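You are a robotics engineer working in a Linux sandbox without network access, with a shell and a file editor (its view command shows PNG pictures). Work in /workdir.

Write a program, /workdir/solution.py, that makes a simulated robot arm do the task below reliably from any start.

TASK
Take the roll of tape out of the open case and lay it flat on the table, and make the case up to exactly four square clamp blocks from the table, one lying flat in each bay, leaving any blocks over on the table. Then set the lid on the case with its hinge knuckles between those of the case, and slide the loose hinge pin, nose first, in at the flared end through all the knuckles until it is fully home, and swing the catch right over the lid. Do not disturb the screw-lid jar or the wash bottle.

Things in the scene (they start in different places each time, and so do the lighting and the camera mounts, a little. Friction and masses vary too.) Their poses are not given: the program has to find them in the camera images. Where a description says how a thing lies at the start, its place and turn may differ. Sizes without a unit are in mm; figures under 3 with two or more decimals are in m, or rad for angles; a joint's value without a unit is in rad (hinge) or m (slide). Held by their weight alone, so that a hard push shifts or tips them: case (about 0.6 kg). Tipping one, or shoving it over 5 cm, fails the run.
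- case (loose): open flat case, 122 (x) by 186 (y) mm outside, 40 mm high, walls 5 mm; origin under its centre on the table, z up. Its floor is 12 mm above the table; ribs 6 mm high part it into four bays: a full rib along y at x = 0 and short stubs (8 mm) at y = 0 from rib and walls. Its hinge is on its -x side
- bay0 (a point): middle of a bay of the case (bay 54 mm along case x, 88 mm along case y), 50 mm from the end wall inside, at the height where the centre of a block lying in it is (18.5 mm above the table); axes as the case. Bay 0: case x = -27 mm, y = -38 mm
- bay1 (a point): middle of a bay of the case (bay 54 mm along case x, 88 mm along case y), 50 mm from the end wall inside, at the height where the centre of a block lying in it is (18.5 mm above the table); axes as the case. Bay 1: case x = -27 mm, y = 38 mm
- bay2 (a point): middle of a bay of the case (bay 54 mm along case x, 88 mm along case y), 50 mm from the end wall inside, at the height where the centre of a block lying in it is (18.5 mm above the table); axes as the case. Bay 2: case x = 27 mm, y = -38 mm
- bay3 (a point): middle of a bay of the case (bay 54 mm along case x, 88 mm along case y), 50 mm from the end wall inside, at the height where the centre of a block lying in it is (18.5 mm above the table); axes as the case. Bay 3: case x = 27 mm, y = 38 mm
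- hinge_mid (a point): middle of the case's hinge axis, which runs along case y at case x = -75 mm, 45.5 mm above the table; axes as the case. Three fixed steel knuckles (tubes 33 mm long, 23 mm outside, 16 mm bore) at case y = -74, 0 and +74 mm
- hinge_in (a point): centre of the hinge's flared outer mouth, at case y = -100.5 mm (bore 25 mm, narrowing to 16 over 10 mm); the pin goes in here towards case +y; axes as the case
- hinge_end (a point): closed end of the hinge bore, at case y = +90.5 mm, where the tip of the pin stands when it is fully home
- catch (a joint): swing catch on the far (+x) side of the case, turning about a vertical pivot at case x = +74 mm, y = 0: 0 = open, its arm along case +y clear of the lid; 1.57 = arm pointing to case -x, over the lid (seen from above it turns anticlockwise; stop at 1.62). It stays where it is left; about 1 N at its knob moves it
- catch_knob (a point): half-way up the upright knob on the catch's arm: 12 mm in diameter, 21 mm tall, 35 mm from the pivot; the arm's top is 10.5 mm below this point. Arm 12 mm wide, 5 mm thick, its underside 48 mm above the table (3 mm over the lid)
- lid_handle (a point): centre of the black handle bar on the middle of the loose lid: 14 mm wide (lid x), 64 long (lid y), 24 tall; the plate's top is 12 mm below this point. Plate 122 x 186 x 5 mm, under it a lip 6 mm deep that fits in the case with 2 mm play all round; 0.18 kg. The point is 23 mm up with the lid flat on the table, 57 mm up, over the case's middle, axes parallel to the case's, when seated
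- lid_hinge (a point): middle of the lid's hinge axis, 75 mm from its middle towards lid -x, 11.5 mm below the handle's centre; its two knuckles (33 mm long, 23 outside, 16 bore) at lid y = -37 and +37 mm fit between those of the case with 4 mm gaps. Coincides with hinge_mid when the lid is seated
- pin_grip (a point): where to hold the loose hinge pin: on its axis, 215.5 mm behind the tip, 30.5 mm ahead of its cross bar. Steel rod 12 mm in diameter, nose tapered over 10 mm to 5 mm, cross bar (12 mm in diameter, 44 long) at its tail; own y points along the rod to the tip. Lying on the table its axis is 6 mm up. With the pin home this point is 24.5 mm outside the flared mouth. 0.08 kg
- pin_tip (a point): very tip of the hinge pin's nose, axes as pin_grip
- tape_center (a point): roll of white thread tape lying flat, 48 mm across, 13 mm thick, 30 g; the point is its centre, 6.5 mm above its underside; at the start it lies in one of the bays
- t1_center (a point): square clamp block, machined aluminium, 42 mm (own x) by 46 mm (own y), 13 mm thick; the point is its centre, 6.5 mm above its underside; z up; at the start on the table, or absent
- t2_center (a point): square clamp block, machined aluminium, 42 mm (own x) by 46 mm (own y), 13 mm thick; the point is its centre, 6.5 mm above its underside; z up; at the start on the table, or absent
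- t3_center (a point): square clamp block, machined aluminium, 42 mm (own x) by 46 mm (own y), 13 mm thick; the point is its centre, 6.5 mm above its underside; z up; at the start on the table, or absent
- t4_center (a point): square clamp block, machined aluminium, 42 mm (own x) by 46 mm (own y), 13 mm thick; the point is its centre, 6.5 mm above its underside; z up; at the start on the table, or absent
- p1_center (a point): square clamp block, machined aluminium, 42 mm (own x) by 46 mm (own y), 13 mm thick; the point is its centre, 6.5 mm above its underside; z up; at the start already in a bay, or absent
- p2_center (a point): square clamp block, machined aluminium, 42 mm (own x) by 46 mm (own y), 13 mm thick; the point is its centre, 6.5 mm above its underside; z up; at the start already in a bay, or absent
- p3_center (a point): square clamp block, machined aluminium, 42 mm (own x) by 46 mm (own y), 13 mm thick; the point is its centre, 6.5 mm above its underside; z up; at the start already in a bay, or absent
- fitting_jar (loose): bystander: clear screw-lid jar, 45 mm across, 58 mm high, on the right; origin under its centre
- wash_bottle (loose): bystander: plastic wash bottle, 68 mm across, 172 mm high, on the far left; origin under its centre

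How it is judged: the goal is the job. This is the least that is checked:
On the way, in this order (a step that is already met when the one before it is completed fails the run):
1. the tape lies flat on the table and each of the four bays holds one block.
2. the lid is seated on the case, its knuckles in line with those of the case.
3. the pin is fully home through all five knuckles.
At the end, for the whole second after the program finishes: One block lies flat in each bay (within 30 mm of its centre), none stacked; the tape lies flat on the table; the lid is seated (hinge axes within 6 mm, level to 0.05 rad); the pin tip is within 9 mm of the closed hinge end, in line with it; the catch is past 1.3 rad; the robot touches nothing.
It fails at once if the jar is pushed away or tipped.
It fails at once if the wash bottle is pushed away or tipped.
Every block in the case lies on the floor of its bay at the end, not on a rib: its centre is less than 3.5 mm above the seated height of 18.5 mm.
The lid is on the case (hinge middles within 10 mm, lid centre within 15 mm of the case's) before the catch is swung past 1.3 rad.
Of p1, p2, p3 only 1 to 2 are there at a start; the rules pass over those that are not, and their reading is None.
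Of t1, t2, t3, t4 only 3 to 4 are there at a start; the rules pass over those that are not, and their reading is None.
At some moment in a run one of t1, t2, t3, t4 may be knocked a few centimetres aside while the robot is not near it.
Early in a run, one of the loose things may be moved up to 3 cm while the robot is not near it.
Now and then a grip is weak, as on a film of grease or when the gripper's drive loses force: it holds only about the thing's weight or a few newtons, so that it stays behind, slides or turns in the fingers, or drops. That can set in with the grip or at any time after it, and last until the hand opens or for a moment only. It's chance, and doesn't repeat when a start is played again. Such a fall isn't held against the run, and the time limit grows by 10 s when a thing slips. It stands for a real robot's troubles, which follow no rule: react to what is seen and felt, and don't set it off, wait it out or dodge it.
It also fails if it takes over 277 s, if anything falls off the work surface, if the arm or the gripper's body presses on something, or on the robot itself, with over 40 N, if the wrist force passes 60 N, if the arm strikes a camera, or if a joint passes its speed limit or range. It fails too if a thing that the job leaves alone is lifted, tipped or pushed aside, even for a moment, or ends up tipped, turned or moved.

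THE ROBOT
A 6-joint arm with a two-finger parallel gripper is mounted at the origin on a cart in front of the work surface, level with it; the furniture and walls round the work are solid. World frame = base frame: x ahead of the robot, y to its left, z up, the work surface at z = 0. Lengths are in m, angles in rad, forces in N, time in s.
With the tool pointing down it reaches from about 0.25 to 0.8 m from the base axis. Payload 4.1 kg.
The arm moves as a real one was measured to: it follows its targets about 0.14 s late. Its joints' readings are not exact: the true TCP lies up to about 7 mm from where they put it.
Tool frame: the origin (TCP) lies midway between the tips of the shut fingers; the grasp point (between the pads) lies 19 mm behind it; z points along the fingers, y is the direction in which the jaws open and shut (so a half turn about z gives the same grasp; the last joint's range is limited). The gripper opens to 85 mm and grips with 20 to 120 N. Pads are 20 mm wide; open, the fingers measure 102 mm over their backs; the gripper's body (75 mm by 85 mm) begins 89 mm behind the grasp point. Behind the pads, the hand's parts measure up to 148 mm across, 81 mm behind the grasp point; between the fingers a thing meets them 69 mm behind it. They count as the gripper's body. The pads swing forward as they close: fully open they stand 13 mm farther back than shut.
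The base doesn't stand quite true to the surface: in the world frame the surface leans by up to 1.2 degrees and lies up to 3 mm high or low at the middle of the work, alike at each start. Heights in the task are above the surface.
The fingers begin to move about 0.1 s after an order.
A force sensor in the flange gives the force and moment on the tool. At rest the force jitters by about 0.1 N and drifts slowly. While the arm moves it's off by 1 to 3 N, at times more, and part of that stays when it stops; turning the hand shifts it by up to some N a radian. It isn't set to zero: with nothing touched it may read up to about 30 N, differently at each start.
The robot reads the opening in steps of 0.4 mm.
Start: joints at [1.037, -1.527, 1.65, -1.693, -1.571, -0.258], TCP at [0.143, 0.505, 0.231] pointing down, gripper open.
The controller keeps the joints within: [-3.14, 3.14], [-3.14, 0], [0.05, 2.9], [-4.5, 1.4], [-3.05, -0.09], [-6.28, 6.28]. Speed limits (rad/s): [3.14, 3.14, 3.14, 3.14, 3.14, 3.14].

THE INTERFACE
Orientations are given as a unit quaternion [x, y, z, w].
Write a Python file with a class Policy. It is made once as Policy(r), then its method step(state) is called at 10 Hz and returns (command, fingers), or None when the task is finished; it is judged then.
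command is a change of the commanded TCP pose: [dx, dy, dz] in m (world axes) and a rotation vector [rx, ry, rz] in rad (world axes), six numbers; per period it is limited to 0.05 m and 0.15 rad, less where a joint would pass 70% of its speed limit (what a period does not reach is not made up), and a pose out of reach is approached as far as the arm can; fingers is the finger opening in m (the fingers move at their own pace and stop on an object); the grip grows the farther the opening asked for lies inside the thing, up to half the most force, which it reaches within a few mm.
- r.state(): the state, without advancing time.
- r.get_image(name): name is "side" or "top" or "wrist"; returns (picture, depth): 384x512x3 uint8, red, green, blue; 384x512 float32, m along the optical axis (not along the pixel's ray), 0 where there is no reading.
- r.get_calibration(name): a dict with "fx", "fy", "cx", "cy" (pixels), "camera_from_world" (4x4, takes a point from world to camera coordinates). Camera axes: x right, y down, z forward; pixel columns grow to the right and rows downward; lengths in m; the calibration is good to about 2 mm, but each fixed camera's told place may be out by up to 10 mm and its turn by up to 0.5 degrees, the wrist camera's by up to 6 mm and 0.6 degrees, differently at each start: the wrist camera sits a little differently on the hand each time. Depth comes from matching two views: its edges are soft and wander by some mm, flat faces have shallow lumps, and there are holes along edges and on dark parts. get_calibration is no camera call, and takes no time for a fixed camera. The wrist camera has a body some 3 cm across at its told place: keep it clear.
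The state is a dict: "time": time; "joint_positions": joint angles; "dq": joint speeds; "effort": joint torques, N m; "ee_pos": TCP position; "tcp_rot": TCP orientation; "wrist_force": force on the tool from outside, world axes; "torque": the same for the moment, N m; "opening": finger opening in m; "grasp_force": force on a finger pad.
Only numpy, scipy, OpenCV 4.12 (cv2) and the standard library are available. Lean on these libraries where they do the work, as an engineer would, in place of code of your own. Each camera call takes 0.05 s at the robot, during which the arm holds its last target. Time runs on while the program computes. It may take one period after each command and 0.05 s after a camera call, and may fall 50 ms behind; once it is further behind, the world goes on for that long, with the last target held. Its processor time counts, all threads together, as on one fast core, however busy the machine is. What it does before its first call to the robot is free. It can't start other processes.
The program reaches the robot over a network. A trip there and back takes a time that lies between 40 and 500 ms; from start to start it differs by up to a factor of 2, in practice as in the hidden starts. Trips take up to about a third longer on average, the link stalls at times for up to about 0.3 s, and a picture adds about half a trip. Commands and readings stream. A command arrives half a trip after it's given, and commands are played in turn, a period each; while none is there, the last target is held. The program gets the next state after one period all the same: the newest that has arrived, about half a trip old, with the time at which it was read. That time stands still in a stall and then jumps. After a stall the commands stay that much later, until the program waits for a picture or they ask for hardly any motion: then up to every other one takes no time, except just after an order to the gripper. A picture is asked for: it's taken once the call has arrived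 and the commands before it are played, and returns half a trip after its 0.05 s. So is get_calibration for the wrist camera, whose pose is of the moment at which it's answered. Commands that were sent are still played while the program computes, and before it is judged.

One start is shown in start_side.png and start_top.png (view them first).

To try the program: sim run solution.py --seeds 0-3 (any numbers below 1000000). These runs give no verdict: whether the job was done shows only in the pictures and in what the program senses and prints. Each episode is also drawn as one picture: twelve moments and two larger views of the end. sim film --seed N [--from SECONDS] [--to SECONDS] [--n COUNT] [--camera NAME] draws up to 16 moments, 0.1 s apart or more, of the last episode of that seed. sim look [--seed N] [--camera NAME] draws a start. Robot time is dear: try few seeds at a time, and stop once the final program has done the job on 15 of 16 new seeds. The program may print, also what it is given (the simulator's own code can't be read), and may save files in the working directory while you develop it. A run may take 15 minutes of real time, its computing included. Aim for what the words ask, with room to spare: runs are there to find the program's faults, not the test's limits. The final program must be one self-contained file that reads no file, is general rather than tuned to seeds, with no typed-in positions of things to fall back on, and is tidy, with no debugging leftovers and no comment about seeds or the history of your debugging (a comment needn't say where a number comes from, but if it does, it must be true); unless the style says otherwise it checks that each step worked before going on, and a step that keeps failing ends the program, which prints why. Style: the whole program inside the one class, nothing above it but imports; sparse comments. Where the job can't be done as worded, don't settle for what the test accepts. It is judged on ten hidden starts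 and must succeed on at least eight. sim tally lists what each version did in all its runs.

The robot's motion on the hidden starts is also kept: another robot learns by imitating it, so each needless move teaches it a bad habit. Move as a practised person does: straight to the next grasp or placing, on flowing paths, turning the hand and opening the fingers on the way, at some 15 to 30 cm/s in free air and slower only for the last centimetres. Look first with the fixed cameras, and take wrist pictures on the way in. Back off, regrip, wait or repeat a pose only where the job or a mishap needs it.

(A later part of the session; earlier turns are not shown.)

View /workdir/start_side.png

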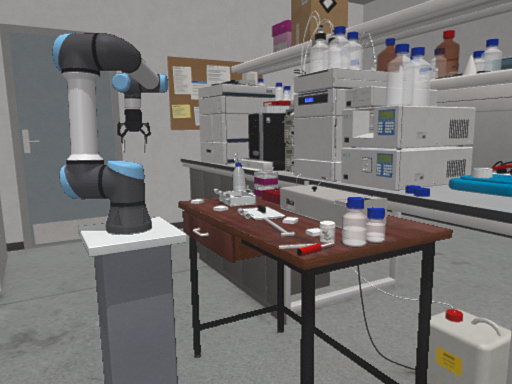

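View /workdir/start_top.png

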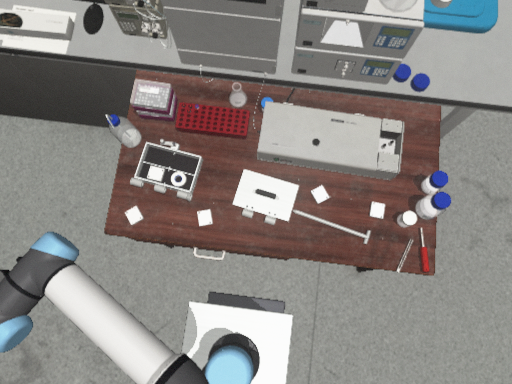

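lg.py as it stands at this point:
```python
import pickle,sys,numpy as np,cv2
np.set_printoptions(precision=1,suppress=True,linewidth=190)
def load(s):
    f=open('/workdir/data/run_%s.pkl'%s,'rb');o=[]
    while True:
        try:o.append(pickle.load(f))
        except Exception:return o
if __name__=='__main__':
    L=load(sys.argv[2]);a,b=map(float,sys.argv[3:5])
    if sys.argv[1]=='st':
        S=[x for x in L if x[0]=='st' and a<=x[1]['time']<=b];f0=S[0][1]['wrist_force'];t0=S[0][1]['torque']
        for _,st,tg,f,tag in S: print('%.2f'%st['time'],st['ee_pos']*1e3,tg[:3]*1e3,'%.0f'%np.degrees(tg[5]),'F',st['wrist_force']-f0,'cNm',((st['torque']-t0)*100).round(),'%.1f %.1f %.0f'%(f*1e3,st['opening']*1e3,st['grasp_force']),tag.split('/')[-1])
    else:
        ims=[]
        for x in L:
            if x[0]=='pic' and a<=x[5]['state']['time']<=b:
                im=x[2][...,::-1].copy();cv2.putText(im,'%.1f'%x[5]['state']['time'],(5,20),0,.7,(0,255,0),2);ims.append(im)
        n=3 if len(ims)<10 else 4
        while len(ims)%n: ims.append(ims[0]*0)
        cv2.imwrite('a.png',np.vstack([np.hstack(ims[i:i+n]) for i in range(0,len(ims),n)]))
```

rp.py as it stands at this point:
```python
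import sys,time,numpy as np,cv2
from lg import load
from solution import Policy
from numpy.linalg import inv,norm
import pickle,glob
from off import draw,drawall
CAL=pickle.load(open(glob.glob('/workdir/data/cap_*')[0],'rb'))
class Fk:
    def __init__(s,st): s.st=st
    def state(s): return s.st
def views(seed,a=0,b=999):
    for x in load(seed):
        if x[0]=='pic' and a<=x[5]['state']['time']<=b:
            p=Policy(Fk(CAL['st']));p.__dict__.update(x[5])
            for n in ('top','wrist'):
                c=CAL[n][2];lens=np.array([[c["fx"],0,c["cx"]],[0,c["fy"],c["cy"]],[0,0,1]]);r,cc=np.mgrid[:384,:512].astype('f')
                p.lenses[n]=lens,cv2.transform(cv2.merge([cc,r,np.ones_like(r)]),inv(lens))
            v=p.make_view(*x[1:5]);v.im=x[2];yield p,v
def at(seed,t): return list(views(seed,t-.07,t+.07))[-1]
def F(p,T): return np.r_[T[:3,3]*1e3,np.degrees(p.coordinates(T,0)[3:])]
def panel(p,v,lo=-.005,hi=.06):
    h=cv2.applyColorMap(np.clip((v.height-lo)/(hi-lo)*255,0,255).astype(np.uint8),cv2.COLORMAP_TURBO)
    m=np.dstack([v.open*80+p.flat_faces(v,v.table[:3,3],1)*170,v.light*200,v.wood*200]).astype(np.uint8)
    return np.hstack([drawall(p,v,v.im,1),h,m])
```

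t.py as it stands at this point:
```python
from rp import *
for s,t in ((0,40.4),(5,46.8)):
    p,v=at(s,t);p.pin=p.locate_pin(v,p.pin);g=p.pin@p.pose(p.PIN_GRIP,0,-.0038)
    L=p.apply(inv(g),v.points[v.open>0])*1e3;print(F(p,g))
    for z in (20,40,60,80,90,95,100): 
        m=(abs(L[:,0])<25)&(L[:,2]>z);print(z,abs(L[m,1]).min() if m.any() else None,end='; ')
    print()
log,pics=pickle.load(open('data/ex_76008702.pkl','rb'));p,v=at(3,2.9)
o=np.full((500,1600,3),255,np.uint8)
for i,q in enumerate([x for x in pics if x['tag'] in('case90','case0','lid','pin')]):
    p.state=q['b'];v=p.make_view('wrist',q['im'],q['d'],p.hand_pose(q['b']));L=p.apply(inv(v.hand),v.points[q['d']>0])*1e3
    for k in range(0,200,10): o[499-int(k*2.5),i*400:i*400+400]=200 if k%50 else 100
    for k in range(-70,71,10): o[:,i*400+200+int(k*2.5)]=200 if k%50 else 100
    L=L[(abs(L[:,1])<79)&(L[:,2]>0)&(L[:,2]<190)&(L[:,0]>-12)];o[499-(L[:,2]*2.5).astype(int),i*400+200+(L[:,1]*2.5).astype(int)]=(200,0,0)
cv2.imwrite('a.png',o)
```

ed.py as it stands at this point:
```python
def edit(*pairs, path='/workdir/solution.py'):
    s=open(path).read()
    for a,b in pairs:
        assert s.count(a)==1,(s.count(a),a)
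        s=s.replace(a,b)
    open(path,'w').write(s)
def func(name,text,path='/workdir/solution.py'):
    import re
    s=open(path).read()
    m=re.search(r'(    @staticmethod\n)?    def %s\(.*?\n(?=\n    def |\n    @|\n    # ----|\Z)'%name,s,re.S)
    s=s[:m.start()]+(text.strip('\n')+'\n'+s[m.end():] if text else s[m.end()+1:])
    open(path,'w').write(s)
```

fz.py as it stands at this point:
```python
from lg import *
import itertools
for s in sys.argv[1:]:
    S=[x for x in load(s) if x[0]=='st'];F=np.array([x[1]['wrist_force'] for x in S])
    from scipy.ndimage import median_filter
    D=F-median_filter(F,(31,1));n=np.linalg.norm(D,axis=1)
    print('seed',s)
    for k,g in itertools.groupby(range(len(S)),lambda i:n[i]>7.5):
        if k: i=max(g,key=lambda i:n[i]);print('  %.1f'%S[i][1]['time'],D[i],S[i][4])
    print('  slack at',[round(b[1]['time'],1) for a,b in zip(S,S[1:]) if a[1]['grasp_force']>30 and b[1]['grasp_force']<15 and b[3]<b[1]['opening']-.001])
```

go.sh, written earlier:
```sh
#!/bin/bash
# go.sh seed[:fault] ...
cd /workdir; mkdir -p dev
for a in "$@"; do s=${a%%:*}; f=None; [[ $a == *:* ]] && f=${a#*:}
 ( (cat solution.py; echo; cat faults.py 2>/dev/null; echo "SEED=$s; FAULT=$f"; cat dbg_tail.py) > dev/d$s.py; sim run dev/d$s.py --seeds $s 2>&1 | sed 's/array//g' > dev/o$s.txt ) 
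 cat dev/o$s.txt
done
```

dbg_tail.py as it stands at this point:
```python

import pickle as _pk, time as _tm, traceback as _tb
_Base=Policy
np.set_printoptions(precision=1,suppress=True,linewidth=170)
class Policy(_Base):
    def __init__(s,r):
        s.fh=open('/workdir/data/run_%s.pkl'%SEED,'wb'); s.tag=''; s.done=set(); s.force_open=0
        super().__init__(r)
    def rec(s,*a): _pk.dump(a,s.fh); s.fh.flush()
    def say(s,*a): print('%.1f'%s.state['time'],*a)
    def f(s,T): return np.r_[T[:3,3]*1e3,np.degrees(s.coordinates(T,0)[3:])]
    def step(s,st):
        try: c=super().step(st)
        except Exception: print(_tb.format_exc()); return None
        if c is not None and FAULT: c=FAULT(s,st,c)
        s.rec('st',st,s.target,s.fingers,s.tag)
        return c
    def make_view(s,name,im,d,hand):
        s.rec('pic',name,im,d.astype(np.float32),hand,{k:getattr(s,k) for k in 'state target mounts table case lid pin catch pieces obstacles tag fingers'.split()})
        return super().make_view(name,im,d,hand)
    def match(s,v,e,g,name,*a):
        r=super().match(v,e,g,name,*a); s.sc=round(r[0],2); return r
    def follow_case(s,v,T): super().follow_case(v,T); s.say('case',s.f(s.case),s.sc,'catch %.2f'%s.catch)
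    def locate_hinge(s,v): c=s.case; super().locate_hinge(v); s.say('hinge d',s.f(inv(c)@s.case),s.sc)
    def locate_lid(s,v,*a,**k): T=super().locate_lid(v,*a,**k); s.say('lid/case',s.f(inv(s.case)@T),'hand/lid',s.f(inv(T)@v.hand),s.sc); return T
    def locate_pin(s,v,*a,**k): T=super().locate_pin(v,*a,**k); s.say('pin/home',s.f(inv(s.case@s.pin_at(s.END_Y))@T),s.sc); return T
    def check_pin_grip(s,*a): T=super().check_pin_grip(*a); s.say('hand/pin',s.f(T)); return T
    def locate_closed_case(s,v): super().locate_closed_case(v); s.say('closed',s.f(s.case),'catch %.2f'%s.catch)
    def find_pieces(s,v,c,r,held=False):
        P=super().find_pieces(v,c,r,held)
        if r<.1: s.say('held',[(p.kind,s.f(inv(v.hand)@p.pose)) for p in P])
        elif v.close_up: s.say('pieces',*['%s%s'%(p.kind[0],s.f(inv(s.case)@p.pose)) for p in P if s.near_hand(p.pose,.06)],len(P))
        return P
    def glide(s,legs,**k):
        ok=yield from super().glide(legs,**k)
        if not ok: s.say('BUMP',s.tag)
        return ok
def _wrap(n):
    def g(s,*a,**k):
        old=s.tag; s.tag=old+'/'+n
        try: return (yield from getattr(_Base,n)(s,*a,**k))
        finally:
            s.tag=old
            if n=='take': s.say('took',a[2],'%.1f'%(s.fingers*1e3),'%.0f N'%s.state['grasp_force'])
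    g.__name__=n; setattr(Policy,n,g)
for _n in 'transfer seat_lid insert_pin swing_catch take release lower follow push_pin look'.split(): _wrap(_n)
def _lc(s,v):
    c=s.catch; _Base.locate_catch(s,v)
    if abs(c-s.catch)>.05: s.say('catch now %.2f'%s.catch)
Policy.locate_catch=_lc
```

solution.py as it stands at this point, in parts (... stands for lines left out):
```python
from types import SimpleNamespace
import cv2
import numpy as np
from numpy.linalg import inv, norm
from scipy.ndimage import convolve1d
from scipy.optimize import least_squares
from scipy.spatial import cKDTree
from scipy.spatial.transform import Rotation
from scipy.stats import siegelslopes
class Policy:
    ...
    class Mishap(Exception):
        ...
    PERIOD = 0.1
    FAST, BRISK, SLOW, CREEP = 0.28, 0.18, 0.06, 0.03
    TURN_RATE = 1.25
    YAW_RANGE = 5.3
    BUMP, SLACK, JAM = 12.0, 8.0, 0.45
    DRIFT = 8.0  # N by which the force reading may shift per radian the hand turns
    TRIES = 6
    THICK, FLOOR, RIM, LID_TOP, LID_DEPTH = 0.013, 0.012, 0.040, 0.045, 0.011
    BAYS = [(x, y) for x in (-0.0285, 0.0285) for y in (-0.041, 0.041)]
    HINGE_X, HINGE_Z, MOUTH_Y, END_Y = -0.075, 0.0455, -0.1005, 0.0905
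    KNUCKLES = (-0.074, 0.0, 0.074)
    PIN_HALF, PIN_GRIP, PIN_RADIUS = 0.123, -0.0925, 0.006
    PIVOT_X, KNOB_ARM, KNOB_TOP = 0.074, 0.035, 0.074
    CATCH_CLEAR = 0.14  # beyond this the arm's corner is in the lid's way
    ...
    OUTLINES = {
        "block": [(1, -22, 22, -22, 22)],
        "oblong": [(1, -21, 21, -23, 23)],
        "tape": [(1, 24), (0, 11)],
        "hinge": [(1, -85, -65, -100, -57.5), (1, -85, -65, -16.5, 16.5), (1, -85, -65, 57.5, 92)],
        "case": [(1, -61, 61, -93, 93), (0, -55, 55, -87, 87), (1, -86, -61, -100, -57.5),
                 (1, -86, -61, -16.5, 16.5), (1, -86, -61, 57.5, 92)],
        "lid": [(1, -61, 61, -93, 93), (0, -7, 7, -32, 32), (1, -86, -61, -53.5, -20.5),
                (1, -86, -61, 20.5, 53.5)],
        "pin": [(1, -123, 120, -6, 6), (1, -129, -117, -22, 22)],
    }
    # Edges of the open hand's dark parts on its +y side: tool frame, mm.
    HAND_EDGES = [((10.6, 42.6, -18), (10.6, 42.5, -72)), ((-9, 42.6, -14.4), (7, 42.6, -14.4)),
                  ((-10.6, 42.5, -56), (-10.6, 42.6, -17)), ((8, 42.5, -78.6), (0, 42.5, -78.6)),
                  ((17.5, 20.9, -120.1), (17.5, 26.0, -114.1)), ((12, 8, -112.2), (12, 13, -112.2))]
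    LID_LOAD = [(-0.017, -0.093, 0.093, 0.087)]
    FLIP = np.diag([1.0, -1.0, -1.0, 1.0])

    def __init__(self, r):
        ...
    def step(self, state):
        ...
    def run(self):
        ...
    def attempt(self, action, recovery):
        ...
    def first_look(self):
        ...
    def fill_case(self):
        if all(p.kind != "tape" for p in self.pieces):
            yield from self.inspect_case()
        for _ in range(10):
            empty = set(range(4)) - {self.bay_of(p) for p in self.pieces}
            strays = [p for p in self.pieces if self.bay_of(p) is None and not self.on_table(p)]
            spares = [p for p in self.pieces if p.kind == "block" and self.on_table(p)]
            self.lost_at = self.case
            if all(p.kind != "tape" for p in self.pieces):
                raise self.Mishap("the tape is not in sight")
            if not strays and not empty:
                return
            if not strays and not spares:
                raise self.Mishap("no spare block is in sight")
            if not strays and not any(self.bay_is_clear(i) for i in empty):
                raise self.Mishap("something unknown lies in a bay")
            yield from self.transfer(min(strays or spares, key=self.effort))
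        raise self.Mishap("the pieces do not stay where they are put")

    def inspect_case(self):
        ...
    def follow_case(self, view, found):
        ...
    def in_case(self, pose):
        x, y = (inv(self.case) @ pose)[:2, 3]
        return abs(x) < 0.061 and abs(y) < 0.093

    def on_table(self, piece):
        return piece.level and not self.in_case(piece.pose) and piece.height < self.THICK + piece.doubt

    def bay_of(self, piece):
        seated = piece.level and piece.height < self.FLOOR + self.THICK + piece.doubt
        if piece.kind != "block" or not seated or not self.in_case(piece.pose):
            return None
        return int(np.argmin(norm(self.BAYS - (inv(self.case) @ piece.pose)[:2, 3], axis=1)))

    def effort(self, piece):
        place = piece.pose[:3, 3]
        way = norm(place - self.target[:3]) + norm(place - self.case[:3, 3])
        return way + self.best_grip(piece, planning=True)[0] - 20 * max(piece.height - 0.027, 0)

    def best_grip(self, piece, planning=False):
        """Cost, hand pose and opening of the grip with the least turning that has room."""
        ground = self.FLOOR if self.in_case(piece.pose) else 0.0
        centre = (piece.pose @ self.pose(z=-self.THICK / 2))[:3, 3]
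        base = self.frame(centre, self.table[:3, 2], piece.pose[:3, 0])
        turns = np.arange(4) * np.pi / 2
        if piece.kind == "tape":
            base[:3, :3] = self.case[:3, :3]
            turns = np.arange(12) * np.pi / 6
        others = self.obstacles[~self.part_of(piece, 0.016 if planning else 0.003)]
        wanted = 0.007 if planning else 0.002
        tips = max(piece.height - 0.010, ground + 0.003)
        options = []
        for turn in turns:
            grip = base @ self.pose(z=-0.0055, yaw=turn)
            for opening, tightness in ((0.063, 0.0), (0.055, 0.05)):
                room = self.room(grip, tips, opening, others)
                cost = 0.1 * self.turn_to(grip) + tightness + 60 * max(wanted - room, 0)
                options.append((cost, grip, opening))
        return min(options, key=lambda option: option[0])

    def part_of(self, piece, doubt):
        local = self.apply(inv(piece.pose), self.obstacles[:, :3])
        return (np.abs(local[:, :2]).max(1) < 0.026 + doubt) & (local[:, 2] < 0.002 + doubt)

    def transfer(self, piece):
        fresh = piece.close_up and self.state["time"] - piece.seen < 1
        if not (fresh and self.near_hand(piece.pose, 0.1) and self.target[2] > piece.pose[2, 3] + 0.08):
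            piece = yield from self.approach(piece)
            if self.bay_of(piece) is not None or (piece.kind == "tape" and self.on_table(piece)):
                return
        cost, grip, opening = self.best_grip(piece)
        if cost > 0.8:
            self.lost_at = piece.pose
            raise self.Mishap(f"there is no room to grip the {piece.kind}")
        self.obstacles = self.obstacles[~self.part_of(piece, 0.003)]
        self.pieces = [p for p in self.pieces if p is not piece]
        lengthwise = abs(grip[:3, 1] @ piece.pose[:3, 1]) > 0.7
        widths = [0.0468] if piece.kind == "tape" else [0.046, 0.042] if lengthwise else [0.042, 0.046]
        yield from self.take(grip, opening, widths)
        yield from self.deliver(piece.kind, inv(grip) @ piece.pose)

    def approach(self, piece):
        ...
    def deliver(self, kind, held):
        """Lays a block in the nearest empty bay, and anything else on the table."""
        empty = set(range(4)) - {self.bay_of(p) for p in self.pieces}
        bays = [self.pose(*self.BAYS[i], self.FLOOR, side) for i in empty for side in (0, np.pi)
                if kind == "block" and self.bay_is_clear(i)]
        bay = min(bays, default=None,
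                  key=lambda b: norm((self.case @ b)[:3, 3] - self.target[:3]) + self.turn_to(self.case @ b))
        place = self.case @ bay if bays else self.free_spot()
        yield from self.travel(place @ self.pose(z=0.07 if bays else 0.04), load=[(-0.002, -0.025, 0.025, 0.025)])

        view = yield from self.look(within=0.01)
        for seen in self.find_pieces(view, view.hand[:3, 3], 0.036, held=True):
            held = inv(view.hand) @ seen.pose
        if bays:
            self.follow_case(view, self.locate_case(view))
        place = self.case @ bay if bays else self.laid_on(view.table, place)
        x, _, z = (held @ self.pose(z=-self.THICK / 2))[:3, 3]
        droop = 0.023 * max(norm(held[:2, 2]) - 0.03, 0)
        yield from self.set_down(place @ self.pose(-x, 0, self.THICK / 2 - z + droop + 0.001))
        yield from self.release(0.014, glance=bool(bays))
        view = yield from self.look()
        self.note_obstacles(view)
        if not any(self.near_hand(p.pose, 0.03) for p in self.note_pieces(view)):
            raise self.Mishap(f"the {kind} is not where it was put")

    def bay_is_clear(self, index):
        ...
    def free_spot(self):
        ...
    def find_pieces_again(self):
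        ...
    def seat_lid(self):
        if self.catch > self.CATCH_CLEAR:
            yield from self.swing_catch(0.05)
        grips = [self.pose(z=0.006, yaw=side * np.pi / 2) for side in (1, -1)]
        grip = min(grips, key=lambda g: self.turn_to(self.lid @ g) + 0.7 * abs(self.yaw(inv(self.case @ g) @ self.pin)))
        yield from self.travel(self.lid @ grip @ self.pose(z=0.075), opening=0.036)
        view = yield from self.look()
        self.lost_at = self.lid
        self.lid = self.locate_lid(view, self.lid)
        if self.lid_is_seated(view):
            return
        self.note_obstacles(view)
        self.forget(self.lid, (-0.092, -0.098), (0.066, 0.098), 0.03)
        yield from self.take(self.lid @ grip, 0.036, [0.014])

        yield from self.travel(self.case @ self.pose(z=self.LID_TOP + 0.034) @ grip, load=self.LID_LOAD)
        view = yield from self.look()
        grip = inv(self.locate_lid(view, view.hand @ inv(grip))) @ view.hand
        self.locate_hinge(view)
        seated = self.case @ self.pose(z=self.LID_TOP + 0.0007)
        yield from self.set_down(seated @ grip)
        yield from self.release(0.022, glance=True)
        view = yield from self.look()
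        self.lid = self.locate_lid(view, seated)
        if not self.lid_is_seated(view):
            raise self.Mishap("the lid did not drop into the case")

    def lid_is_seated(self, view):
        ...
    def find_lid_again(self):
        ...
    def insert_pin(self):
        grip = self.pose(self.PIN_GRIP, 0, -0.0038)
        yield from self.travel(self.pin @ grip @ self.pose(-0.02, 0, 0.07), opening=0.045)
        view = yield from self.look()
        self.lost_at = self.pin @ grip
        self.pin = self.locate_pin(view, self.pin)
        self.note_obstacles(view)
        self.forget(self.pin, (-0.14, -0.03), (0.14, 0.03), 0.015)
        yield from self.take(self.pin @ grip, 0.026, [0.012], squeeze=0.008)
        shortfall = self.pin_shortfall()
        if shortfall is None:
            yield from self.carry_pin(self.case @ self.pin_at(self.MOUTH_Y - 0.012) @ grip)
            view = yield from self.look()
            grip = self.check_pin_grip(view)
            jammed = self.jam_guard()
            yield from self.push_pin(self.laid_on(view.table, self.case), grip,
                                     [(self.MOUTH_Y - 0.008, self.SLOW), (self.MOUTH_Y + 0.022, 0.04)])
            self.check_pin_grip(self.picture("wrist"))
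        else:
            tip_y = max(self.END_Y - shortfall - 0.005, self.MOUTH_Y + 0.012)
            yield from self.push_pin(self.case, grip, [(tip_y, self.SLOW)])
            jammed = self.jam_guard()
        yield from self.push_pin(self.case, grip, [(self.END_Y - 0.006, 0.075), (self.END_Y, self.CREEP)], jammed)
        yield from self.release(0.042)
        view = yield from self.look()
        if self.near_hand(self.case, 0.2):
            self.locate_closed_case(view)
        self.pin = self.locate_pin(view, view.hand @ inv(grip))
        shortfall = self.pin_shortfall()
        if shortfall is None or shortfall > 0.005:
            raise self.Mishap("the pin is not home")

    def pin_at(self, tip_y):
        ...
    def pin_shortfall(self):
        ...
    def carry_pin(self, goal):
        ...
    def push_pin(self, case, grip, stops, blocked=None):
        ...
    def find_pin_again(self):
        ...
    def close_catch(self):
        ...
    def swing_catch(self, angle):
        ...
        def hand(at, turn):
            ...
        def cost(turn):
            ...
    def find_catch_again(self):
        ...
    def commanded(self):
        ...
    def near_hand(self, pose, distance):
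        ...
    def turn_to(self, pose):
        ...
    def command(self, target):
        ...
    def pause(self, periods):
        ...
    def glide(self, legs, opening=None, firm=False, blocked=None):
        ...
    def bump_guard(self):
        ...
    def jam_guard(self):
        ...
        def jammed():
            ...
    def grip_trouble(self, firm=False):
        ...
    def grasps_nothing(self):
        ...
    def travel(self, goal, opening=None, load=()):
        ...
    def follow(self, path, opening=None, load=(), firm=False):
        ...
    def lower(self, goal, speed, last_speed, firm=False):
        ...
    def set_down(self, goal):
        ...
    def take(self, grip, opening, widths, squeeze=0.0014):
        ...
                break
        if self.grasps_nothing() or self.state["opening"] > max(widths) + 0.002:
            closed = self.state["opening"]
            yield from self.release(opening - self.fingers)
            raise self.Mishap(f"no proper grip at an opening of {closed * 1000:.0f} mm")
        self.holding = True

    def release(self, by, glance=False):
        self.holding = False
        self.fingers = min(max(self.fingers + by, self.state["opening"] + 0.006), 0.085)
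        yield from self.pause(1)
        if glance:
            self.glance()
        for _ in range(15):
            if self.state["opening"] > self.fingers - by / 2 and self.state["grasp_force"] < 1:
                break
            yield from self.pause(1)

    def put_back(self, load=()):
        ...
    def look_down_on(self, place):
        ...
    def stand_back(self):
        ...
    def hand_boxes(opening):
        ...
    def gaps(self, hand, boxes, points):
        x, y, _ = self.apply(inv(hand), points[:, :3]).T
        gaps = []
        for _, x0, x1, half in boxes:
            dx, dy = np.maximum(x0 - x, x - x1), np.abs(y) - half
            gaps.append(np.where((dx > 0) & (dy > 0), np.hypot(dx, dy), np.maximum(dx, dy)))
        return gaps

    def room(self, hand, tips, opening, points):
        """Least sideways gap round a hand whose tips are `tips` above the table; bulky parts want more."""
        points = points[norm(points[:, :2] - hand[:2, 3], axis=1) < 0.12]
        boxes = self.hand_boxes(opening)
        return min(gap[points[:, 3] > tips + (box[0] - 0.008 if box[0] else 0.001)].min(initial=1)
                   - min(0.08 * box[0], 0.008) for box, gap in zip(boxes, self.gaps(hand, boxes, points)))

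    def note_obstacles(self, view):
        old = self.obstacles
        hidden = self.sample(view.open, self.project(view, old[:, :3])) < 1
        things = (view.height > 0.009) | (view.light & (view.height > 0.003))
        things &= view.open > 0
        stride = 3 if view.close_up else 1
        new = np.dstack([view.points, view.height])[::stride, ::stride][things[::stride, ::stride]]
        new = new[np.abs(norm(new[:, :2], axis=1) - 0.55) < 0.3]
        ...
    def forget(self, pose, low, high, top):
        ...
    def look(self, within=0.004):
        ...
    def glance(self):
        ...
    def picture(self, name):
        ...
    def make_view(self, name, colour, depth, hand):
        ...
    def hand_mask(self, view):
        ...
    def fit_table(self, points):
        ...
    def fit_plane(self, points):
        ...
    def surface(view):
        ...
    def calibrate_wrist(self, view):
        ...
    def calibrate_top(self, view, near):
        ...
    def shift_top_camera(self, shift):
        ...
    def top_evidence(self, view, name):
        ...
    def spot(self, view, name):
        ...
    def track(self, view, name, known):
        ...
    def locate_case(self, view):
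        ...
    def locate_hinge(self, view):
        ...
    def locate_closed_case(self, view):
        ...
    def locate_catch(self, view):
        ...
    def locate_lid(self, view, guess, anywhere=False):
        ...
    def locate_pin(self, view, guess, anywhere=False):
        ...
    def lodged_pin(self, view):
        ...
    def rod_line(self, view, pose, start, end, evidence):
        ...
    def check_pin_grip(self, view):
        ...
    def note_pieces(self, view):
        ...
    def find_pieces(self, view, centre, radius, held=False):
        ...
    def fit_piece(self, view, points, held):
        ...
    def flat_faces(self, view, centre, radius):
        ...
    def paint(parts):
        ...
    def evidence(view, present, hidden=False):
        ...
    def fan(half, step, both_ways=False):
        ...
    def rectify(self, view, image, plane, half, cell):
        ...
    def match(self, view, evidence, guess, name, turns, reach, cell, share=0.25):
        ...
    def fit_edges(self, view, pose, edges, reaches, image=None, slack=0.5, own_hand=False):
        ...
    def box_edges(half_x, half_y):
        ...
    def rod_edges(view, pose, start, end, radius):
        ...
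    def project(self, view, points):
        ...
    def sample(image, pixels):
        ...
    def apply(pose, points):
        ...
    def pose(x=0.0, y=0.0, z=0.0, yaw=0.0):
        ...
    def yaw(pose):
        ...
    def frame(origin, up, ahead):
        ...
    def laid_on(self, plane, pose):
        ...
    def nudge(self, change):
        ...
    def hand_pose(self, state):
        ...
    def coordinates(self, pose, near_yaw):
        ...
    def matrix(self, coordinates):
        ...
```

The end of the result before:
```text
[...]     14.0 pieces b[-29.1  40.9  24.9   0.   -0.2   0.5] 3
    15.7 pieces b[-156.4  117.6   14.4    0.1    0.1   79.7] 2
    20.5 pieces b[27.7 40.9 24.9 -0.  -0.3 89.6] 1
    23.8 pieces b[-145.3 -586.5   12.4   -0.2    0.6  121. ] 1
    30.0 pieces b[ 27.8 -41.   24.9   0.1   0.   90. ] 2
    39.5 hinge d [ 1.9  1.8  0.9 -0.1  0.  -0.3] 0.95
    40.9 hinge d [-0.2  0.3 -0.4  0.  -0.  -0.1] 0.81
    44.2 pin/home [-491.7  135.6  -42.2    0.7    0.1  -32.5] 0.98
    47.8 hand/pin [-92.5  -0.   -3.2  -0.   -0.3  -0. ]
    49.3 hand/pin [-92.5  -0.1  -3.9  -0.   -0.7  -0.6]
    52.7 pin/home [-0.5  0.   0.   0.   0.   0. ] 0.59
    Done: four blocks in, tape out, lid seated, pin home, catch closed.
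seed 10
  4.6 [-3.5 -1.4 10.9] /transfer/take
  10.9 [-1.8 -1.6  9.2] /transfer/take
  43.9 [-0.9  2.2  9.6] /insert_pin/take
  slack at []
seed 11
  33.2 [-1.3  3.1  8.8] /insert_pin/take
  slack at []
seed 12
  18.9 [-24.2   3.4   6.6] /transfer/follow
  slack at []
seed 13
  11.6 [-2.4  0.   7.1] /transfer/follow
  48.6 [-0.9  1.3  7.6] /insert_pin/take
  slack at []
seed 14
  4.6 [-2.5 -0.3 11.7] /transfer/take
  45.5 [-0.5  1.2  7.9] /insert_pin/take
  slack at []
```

```bash
cd /workdir; tail -8 dev/o12.txt; python3 lg.py st 12 17.6 19.2 | cut -c1-150; python3 lg.py pic 12 14 19; cat > t.py <<'E'
from rp import *
p,v=at(12,16.3);p.note_obstacles(v);q=[q for q in p.note_pieces(v) if p.near_hand(q.pose,.05)][0];c,g,o=p.best_grip(q);print(c,F(p,inv(p.case)@g),o)
E
python3 t.py
```

View /workdir/a.png

```text
    11.1 took [0.046, 0.042] 44.6 16 N
    12.9 held [('block', ([ -0.4,   0.1,  11.3,   0.1,  -0.1, 179.4]))]
    12.9 case [571.6 275.1  11.2   0.3  -1.4  -5.7] 0.75 catch 0.21
    14.6 pieces b[ 28.1 -41.   24.8   0.2  -0.2 179.7] 2
    16.3 pieces b[-99.9  68.8  14.4   0.2  -0.2 135.6] 4
    17.7 took [0.042, 0.046] 40.6 16 N
seed 12 drawn, picture: /workdir/pics/film_38_12.png
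1 run
17.65 [479.  353.5  11.9] [479.  353.5  11.8] 40 F [0. 0. 0.] cNm [0. 0. 0.] 40.6 46.9 0 take
17.74 [479.1 353.5  12. ] [479.  353.5  13.3] 40 F [-0.6 -1.1  3.2] cNm [-18.  16.  -0.] 40.6 41.1 16 follow
17.85 [479.1 353.5  12.1] [479.  353.5  19.2] 40 F [-0.5 -1.   3.1] cNm [-17.  21.  -1.] 40.6 41.1 16 follow
17.95 [479.  353.4  12.2] [479.  353.5  31. ] 40 F [ 0.3 -0.3 -0.8] cNm [-10.  -8.  -0.] 40.6 41.1 15 follow
18.05 [478.9 353.4  14. ] [479.  353.5  47.2] 40 F [-0.3 -0.  -1.4] cNm [-7.  1. -1.] 40.6 41.1 15 follow
18.15 [478.8 353.4  19.9] [480.  353.2  64. ] 40 F [ 0.4 -1.4 -2.6] cNm [-12.   1.  -3.] 40.6 41.1 15 follow
18.25 [478.8 353.4  30.8] [484.4 351.7  77.6] 38 F [ 0.1 -0.9 -1.9] cNm [-24.   5.  -2.] 40.6 41.1 16 follow
18.34 [479.  353.3  44.1] [494.6 348.3  85.8] 34 F [ 0.8 -0.3 -5.6] cNm [-17.  -9.   0.] 40.6 41.1 15 follow
18.44 [480.4 353.   59.9] [510.2 343.2  89. ] 28 F [ 0.5  0.6 -5.2] cNm [-12.   0.   3.] 40.6 41.1 15 follow
18.54 [484.8 351.7  73.5] [528.5 337.   89.6] 22 F [-1.8  1.3 -3. ] cNm [26. 39.  7.] 40.6 41.1 15 follow
18.65 [494.9 348.5  83.2] [547.4 330.7  90. ] 15 F [-1.9 -0.4 -4.1] cNm [23. 49. 13.] 40.6 41.1 15 follow
18.75 [509.3 343.6  87.5] [565.8 324.6  92.5] 8 F [-2.2  1.2 -2.8] cNm [-8. 46. 15.] 40.6 41.1 15 follow
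18.85 [526.5 338.2  89. ] [582.  319.3  96.6] 2 F [-0.8  4.  -1. ] cNm [40. 73. 34.] 40.6 41.1 17 follow
18.95 [543.8 332.7  90. ] [593.7 315.4  99. ] -3 F [-24.5   3.4   5.2] cNm [ 51. 801.  41.] 40.6 41.1 24 follow
0.768051530987879 [-99.9  68.8   2.4  -0.   -0.   45.6] 0.063
```

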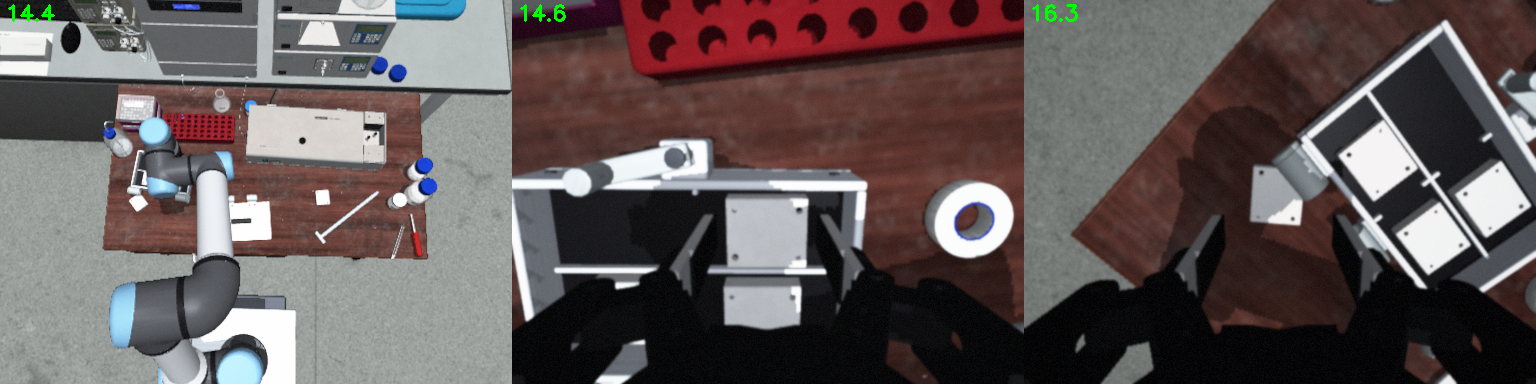

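```bash
cd /workdir; cat > e10.py <<'E'
from ed import *
func('best_grip','''
    def best_grip(self, piece, planning=False):
        """Cost, hand pose and opening of the grip with the least turning that has room."""
        ground = self.FLOOR if self.in_case(piece.pose) else 0.0
        centre = (piece.pose @ self.pose(z=-self.THICK / 2))[:3, 3]
        base = self.frame(centre, self.table[:3, 2], piece.pose[:3, 0])
        turns = np.arange(4) * np.pi / 2
        if piece.kind == "tape":
            base[:3, :3] = self.case[:3, :3]
            turns = np.arange(12) * np.pi / 6
        near = norm(self.obstacles[:, :2] - centre[:2], axis=1) < 0.12
        others = self.obstacles[near & ~self.part_of(piece, 0.016 if planning else 0.003)]
        wanted = 0.007 if planning else 0.002
        tips = max(piece.height - 0.010, ground + 0.003)
        options = []
        for turn in turns:
            middle = base @ self.pose(z=-0.0055, yaw=turn)
            turning = 0.1 * self.turn_to(middle)
            options += [(turning + tightness + 20 * abs(x), middle @ self.pose(x), opening)
                        for opening, tightness in ((0.063, 0.0), (0.054, 0.05))
                        for x in (0, -0.008, 0.008, -0.014, 0.014)]
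        best = np.inf, None, None
        for cost, grip, opening in sorted(options, key=lambda option: option[0]):
            if cost >= best[0]:
                break
            cost += 60 * max(wanted - self.room(grip, tips, opening, others), 0)
            best = min(best, (cost, grip, opening), key=lambda option: option[0])
        return best
''')
func('room','''
    def room(self, hand, tips, opening, points):
        """Least sideways gap round a hand whose tips are `tips` above the table; bulky parts want more."""
        x, y, z = self.apply(inv(hand), points[:, :3]).T
        between_fingers = (np.abs(y) < 0.016) & (z < 0.08)
        points = points[(np.hypot(x, y) < 0.12) & ~between_fingers]
        boxes = self.hand_boxes(opening)
        return min(gap[points[:, 3] > tips + max(box[0] - 0.008, 0.001)].min(initial=1) - min(0.08 * box[0], 0.008)
                   for box, gap in zip(boxes, self.gaps(hand, boxes, points)))
''')
func('forget','''
    def forget(self, name, pose, top):
        local = self.apply(inv(pose), self.obstacles[:, :3])
        self.obstacles = self.obstacles[~(self.covers(name, local) & (local[:, 2] < top))]

    def covers(self, name, local):
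        low, high = self.FOOTPRINTS[name]
        return ((local[:, :2] > low) & (local[:, :2] < high)).all(1)

    def overhung(self, name, pose):
        """Whether part of the thing lies under the case's knuckles or catch."""
        hinge = [(x, y + dy, self.HINGE_Z) for x in (-0.0875, -0.075) for y in self.KNUCKLES + (-0.084,)
                 for dy in np.linspace(-0.017, 0.017, 5)]
        catch = [(x, y, self.HINGE_Z) for x in (0.07, 0.082) for y in np.linspace(-0.012, 0.042, 6)]
        local = self.apply(inv(pose) @ self.case, np.array(hinge + catch))
        return not self.in_case(pose) and (self.covers(name, local) & (local[:, 2] > 0.012)).any()
''')
edit(('''        if cost > 0.8:
''','''        if cost > 0.35 and self.on_table(piece) and min(self.spares(), key=self.effort) is not piece:
            return
        if cost > 0.9:
'''),
('''            spares = [p for p in self.pieces if p.kind == "block" and self.on_table(p)]
''','''            spares = self.spares()
'''),
('''    def bay_of(self''','''    def spares(self):
        return [p for p in self.pieces if p.kind == "block" and self.on_table(p)]

    def bay_of(self'''),
('''        yield from self.take(grip, opening, widths)
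''','''        yield from self.take(grip, opening, widths)
        yield from self.draw_clear("piece", piece.pose)
'''),
('''0.036, [0.014])
''','''0.036, [0.014])
        yield from self.draw_clear("lid", self.lid)
'''),
('''        if shortfall is None:
            yield from self.carry''','''        if shortfall is None:
            yield from self.draw_clear("pin", self.pin)
            yield from self.carry'''),
('self.forget(self.lid, (-0.092, -0.098), (0.066, 0.098), 0.03)','self.forget("lid", self.lid, top=0.03)'),
('self.forget(self.pin, (-0.14, -0.03), (0.14, 0.03), 0.015)','self.forget("pin", self.pin, top=0.015)'),
('    # Edges of the open','''    FOOTPRINTS = {"piece": ((-0.028, -0.028), (0.028, 0.028)), "lid": ((-0.092, -0.098), (0.066, 0.098)),
                  "pin": ((-0.135, -0.027), (0.13, 0.027))}
    # Edges of the open'''),
('''    def release(self''','''    def draw_clear(self, name, pose):
        """Slides the held thing out from under the case's overhanging parts, if need be."""
        if not self.overhung(name, pose):
            return
        x, y = (inv(self.case) @ pose)[:2, 3]
        ways = [np.sign(x) * self.case[:3, 0]] + [np.sign(y) * self.case[:3, 1]] * int(abs(y) > 0.093)
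        for distance in np.arange(0.005, 0.15, 0.005):
            for way in ways:
                if not self.overhung(name, self.pose(*(way * distance)) @ pose):
                    slide = self.pose(*(way * (distance + 0.003) + (0, 0, 0.003)))
                    yield from self.glide([(slide @ self.commanded(), self.BRISK)], blocked=self.bump_guard())
                    return
        raise self.Mishap(f"the {name} is caught under the case")

    def release(self'''),
('''        way = norm(place - self.target[:3]) + norm(place - self.case[:3, 3])
''','''        way = norm(place - self.target[:3]) + norm(place - self.case[:3, 3]) + 0.3 * self.overhung("piece", piece.pose)
'''),
('place @ self.pose(-x, 0,','place @ self.pose(-0.87 * x, 0,'),
('''        droop = 0.023''','''        # Held off centre, a block gives up a little of its play so that the fingers fit in the bay too.
        droop = 0.023'''),
)
s=open('solution.py').read()
a='''        # Held off centre, a block gives up a little of its play so that the fingers fit in the bay too.
'''
b='''        droop = 0.023 * max(norm(held[:2, 2]) - 0.03, 0)
'''
open('solution.py','w').write(s.replace(a+b,b+a))
E
python3 e10.py; python3 t.py; sed -i 's/follow push_pin look/follow push_pin look draw_clear/' dbg_tail.py; ./go.sh 12 15 16 17| grep -v -E " (case|took|closed|lid/case|catch now|held) |printed|drawn|1 run"; python3 fz.py 12 15 16 17; for s in 12 15 16 17; do python3 lg.py st $s 0 99 | grep -c draw_clear; done
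```

```text
0.46142073022457986 [-109.7   58.8    2.4   -0.    -0.    45.6] 0.054
seed 12: ran (59.99 s, 0.39 s of it while the program computed)
  peaks (forces smoothed over 0.04 s; joint_speed as a share of its limit): {'wrist_N': 7.85, 'joint_speed': 0.52}
    3.3 pieces b[ -27.   -39.1   24.9    0.3   -0.3 -179.3] b[-24.9  40.1  24.9  -0.2  -0.3 179.7] 4
    8.2 pieces t[  29.8 -170.    11.5   -0.4   -0.1    6.9] 1
    9.9 pieces b[-135.1 -123.1   13.    -0.2   -0.3   15.8] 3
    14.7 pieces b[  28.1  -41.1   24.9    0.1    0.2 -180. ] 2
    16.4 pieces b[-98.8  69.5  14.5   0.    0.6 134.5] 4
    19.4 pieces b[ -11.1 -522.6   11.7   -0.6   -0.1  102.2] 1
    25.4 pieces b[27.7 40.9 24.7 -0.3  0.1 89. ] 2
    36.6 hinge d [ 1.   1.5  0.7 -0.1 -0.   0.1] 0.87
    38.0 hinge d [-0.3  0.3 -0.8 -0.   0.   0.1] 0.81
    43.3 pin/home [-585.1  -20.2  -40.4    0.5    0.5 -134.4] 0.99
    47.9 hand/pin [-92.5  -0.   -2.5   0.    0.   -0.1]
    49.4 hand/pin [-92.5  -0.   -3.3  -0.   -0.5  -0.6]
    52.8 pin/home [-0.5  0.   0.   0.   0.  -0. ] 0.67
    Done: four blocks in, tape out, lid seated, pin home, catch closed.
seed 15: ran (57.65 s, 0.3 s of it while the program computed)
  peaks (forces smoothed over 0.04 s; joint_speed as a share of its limit): {'wrist_N': 16.08, 'joint_speed': 0.54}
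    2.7 pieces t[-26.5  40.6  25.1   0.2  -0.    9.4] 5
    8.2 pieces t[  89.5 -160.    10.7   -0.2   -0.2    8.2] 1
    9.8 pieces b[ -79.  -162.6   11.6   -0.1   -0.1   89.6] 2
    14.3 pieces b[  27.3  -34.2   25.    -0.    -0.  -178.6] b[-28.8 -41.1  25.   -0.3  -0.2  90.8] 4
    16.0 pieces b[-169.9   44.8   14.9    0.4   -0.1  127.8] 2
    20.6 pieces b[  26.7   36.5   24.9   -0.1    0.  -178.8] b[-29.1  41.1  24.9  -0.   -0.   89.4] 4
    30.7 hinge d [ 1.5 -1.5  0.3  0.1 -0.1  0.2] 0.93
    32.2 hinge d [-0.4  0.2 -0.9  0.   0.  -0. ] 0.8
    35.6 pin/home [-564.1  -54.4  -41.3    0.6    0.6   -2.3] 0.98
    39.4 hand/pin [-92.5  -0.1  -3.6   0.   -0.3   0.1]
    40.9 hand/pin [-92.5  -0.    0.9   0.    0.5  -0.7]
    43.6 BUMP /insert_pin/push_pin
    44.2 pin/home [-14.5   0.    0.    0.    0.   -0. ] 0.76
    44.2 s, insert_pin: the pin is not home
    45.7 pin/home [-16.5  -0.    0.    0.    0.    0. ] 0.62
    47.0 pin/home [-14.5  -0.   -0.    0.    0.    0. ] 0.62
    50.3 pin/home [-1.5 -0.  -0.  -0.  -0.  -0. ] 0.68
    Done: four blocks in, tape out, lid seated, pin home, catch closed.
seed 16: ran (61.87 s, 0.36 s of it while the program computed)
  peaks (forces smoothed over 0.04 s; joint_speed as a share of its limit): {'wrist_N': 7.74, 'joint_speed': 0.46}
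    2.7 pieces 3
    7.8 pieces t[  59.9 -170.1   10.9   -0.2    0.1    2.4] 1
    9.3 pieces b[ -40.8 -168.8   11.3    0.1   -0.1  120.2] 2
    13.9 pieces b[-29.1 -41.   25.1  -0.1   0.1  89.6] 3
    15.3 pieces b[-111.1 -113.4   13.5    0.1   -0.4    4.5] 2
    20.7 pieces b[ 28.  -41.2  25.    0.1  -0.1  -1.5] 3
    23.6 pieces b[  38.7 -539.2   11.    -0.4    0.8  117.7] 2
    30.9 pieces b[-28.1  41.1  25.    0.3   0.3  -0.5] b[25.  37.5 24.9  0.1  0.2  2.5] 3
    37.6 hinge d [-0.9  0.9  0.1 -0.3 -0.2  0.2] 0.89
    39.1 hinge d [-0.3  0.2 -0.5  0.   0.  -0.1] 0.79
    44.5 pin/home [-651.5  -60.8  -42.4    0.4    0.5 -126.7] 0.98
    49.2 hand/pin [-92.5   0.   -3.3  -0.   -0.5  -0.1]
    50.7 hand/pin [-92.5  -0.1  -2.8  -0.   -0.2  -0.6]
    54.3 pin/home [-0.5 -0.   0.  -0.  -0.  -0. ] 0.61
    Done: four blocks in, tape out, lid seated, pin home, catch closed.
seed 17: ran (63.22 s, 0.32 s of it while the program computed)
  peaks (forces smoothed over 0.04 s; joint_speed as a share of its limit): {'wrist_N': 7.97, 'joint_speed': 0.51}
    3.0 pieces b[-25.4  35.5  25.    0.1  -0.2  -1.1] 4
    8.4 pieces t[-160.    69.8   14.1    0.2    0.1    2.6] 2
    9.7 pieces b[-151.7  -28.5   12.7   -0.1   -0.1  161.4] 2
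    14.3 pieces b[ 26.1 -34.5  25.2   0.4   0.2   0. ] b[-28.8 -41.1  25.2  -0.2  -0.   -0.2] 3
    16.9 pieces b[ -67.5 -425.7   11.4    0.1    0.4   57.2] 2
    22.8 pieces b[28.  40.8 24.6  0.  -0.3 89.4] 2
    29.3 hinge d [ 0.6 -1.  -0.2 -0.1  0.  -0.1] 0.95
    30.8 hinge d [-0.2  0.3 -0.4  0.   0.   0. ] 0.8
    34.2 pin/home [-478.1   78.   -39.6    0.4    0.4  174.8] 0.97
    35.8 s, insert_pin: the grip has gone slack
    38.4 pin/home [-478.1   79.2  -40.4    0.5    0.5  174.8] 0.98
    39.9 pin/home [-478.4   77.7  -39.5    0.5    0.4  174.8] 0.97
    41.8 s, insert_pin: the grip has gone slack
    44.7 pin/home [-476.1   75.7  -40.5    0.5    0.5  171.8] 0.98
    46.0 pin/home [-476.4   74.2  -39.3    0.4    0.4  171.8] 0.97
    51.0 hand/pin [-92.5   0.1  -3.1   0.   -0.6   0.1]
    52.5 hand/pin [-92.5   0.   -3.1  -0.   -0.5  -0.2]
    55.9 pin/home [-1.5  0.   0.  -0.  -0.  -0. ] 0.69
    Done: four blocks in, tape out, lid seated, pin home, catch closed.
seed 12
  44.6 [-1.1  1.5  8.2] /insert_pin/take
  slack at []
seed 15
  36.9 [-0.9  1.9  7.9] /insert_pin/take
  43.6 [-3.1 -4.7 13.8] /insert_pin/release
  slack at []
seed 16
  16.8 [-2.  -0.5  7.3] /transfer/draw_clear
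  slack at []
seed 17
  35.6 [-1.   1.3  8.3] /insert_pin/take
  41.4 [-1.3  1.   7.4] /insert_pin/follow
  47.4 [-0.7  0.7  7.9] /insert_pin/take
  47.7 [-0.2  0.9  7.8] /insert_pin/follow
  slack at [35.8, 41.8]
0
0
5
0
```

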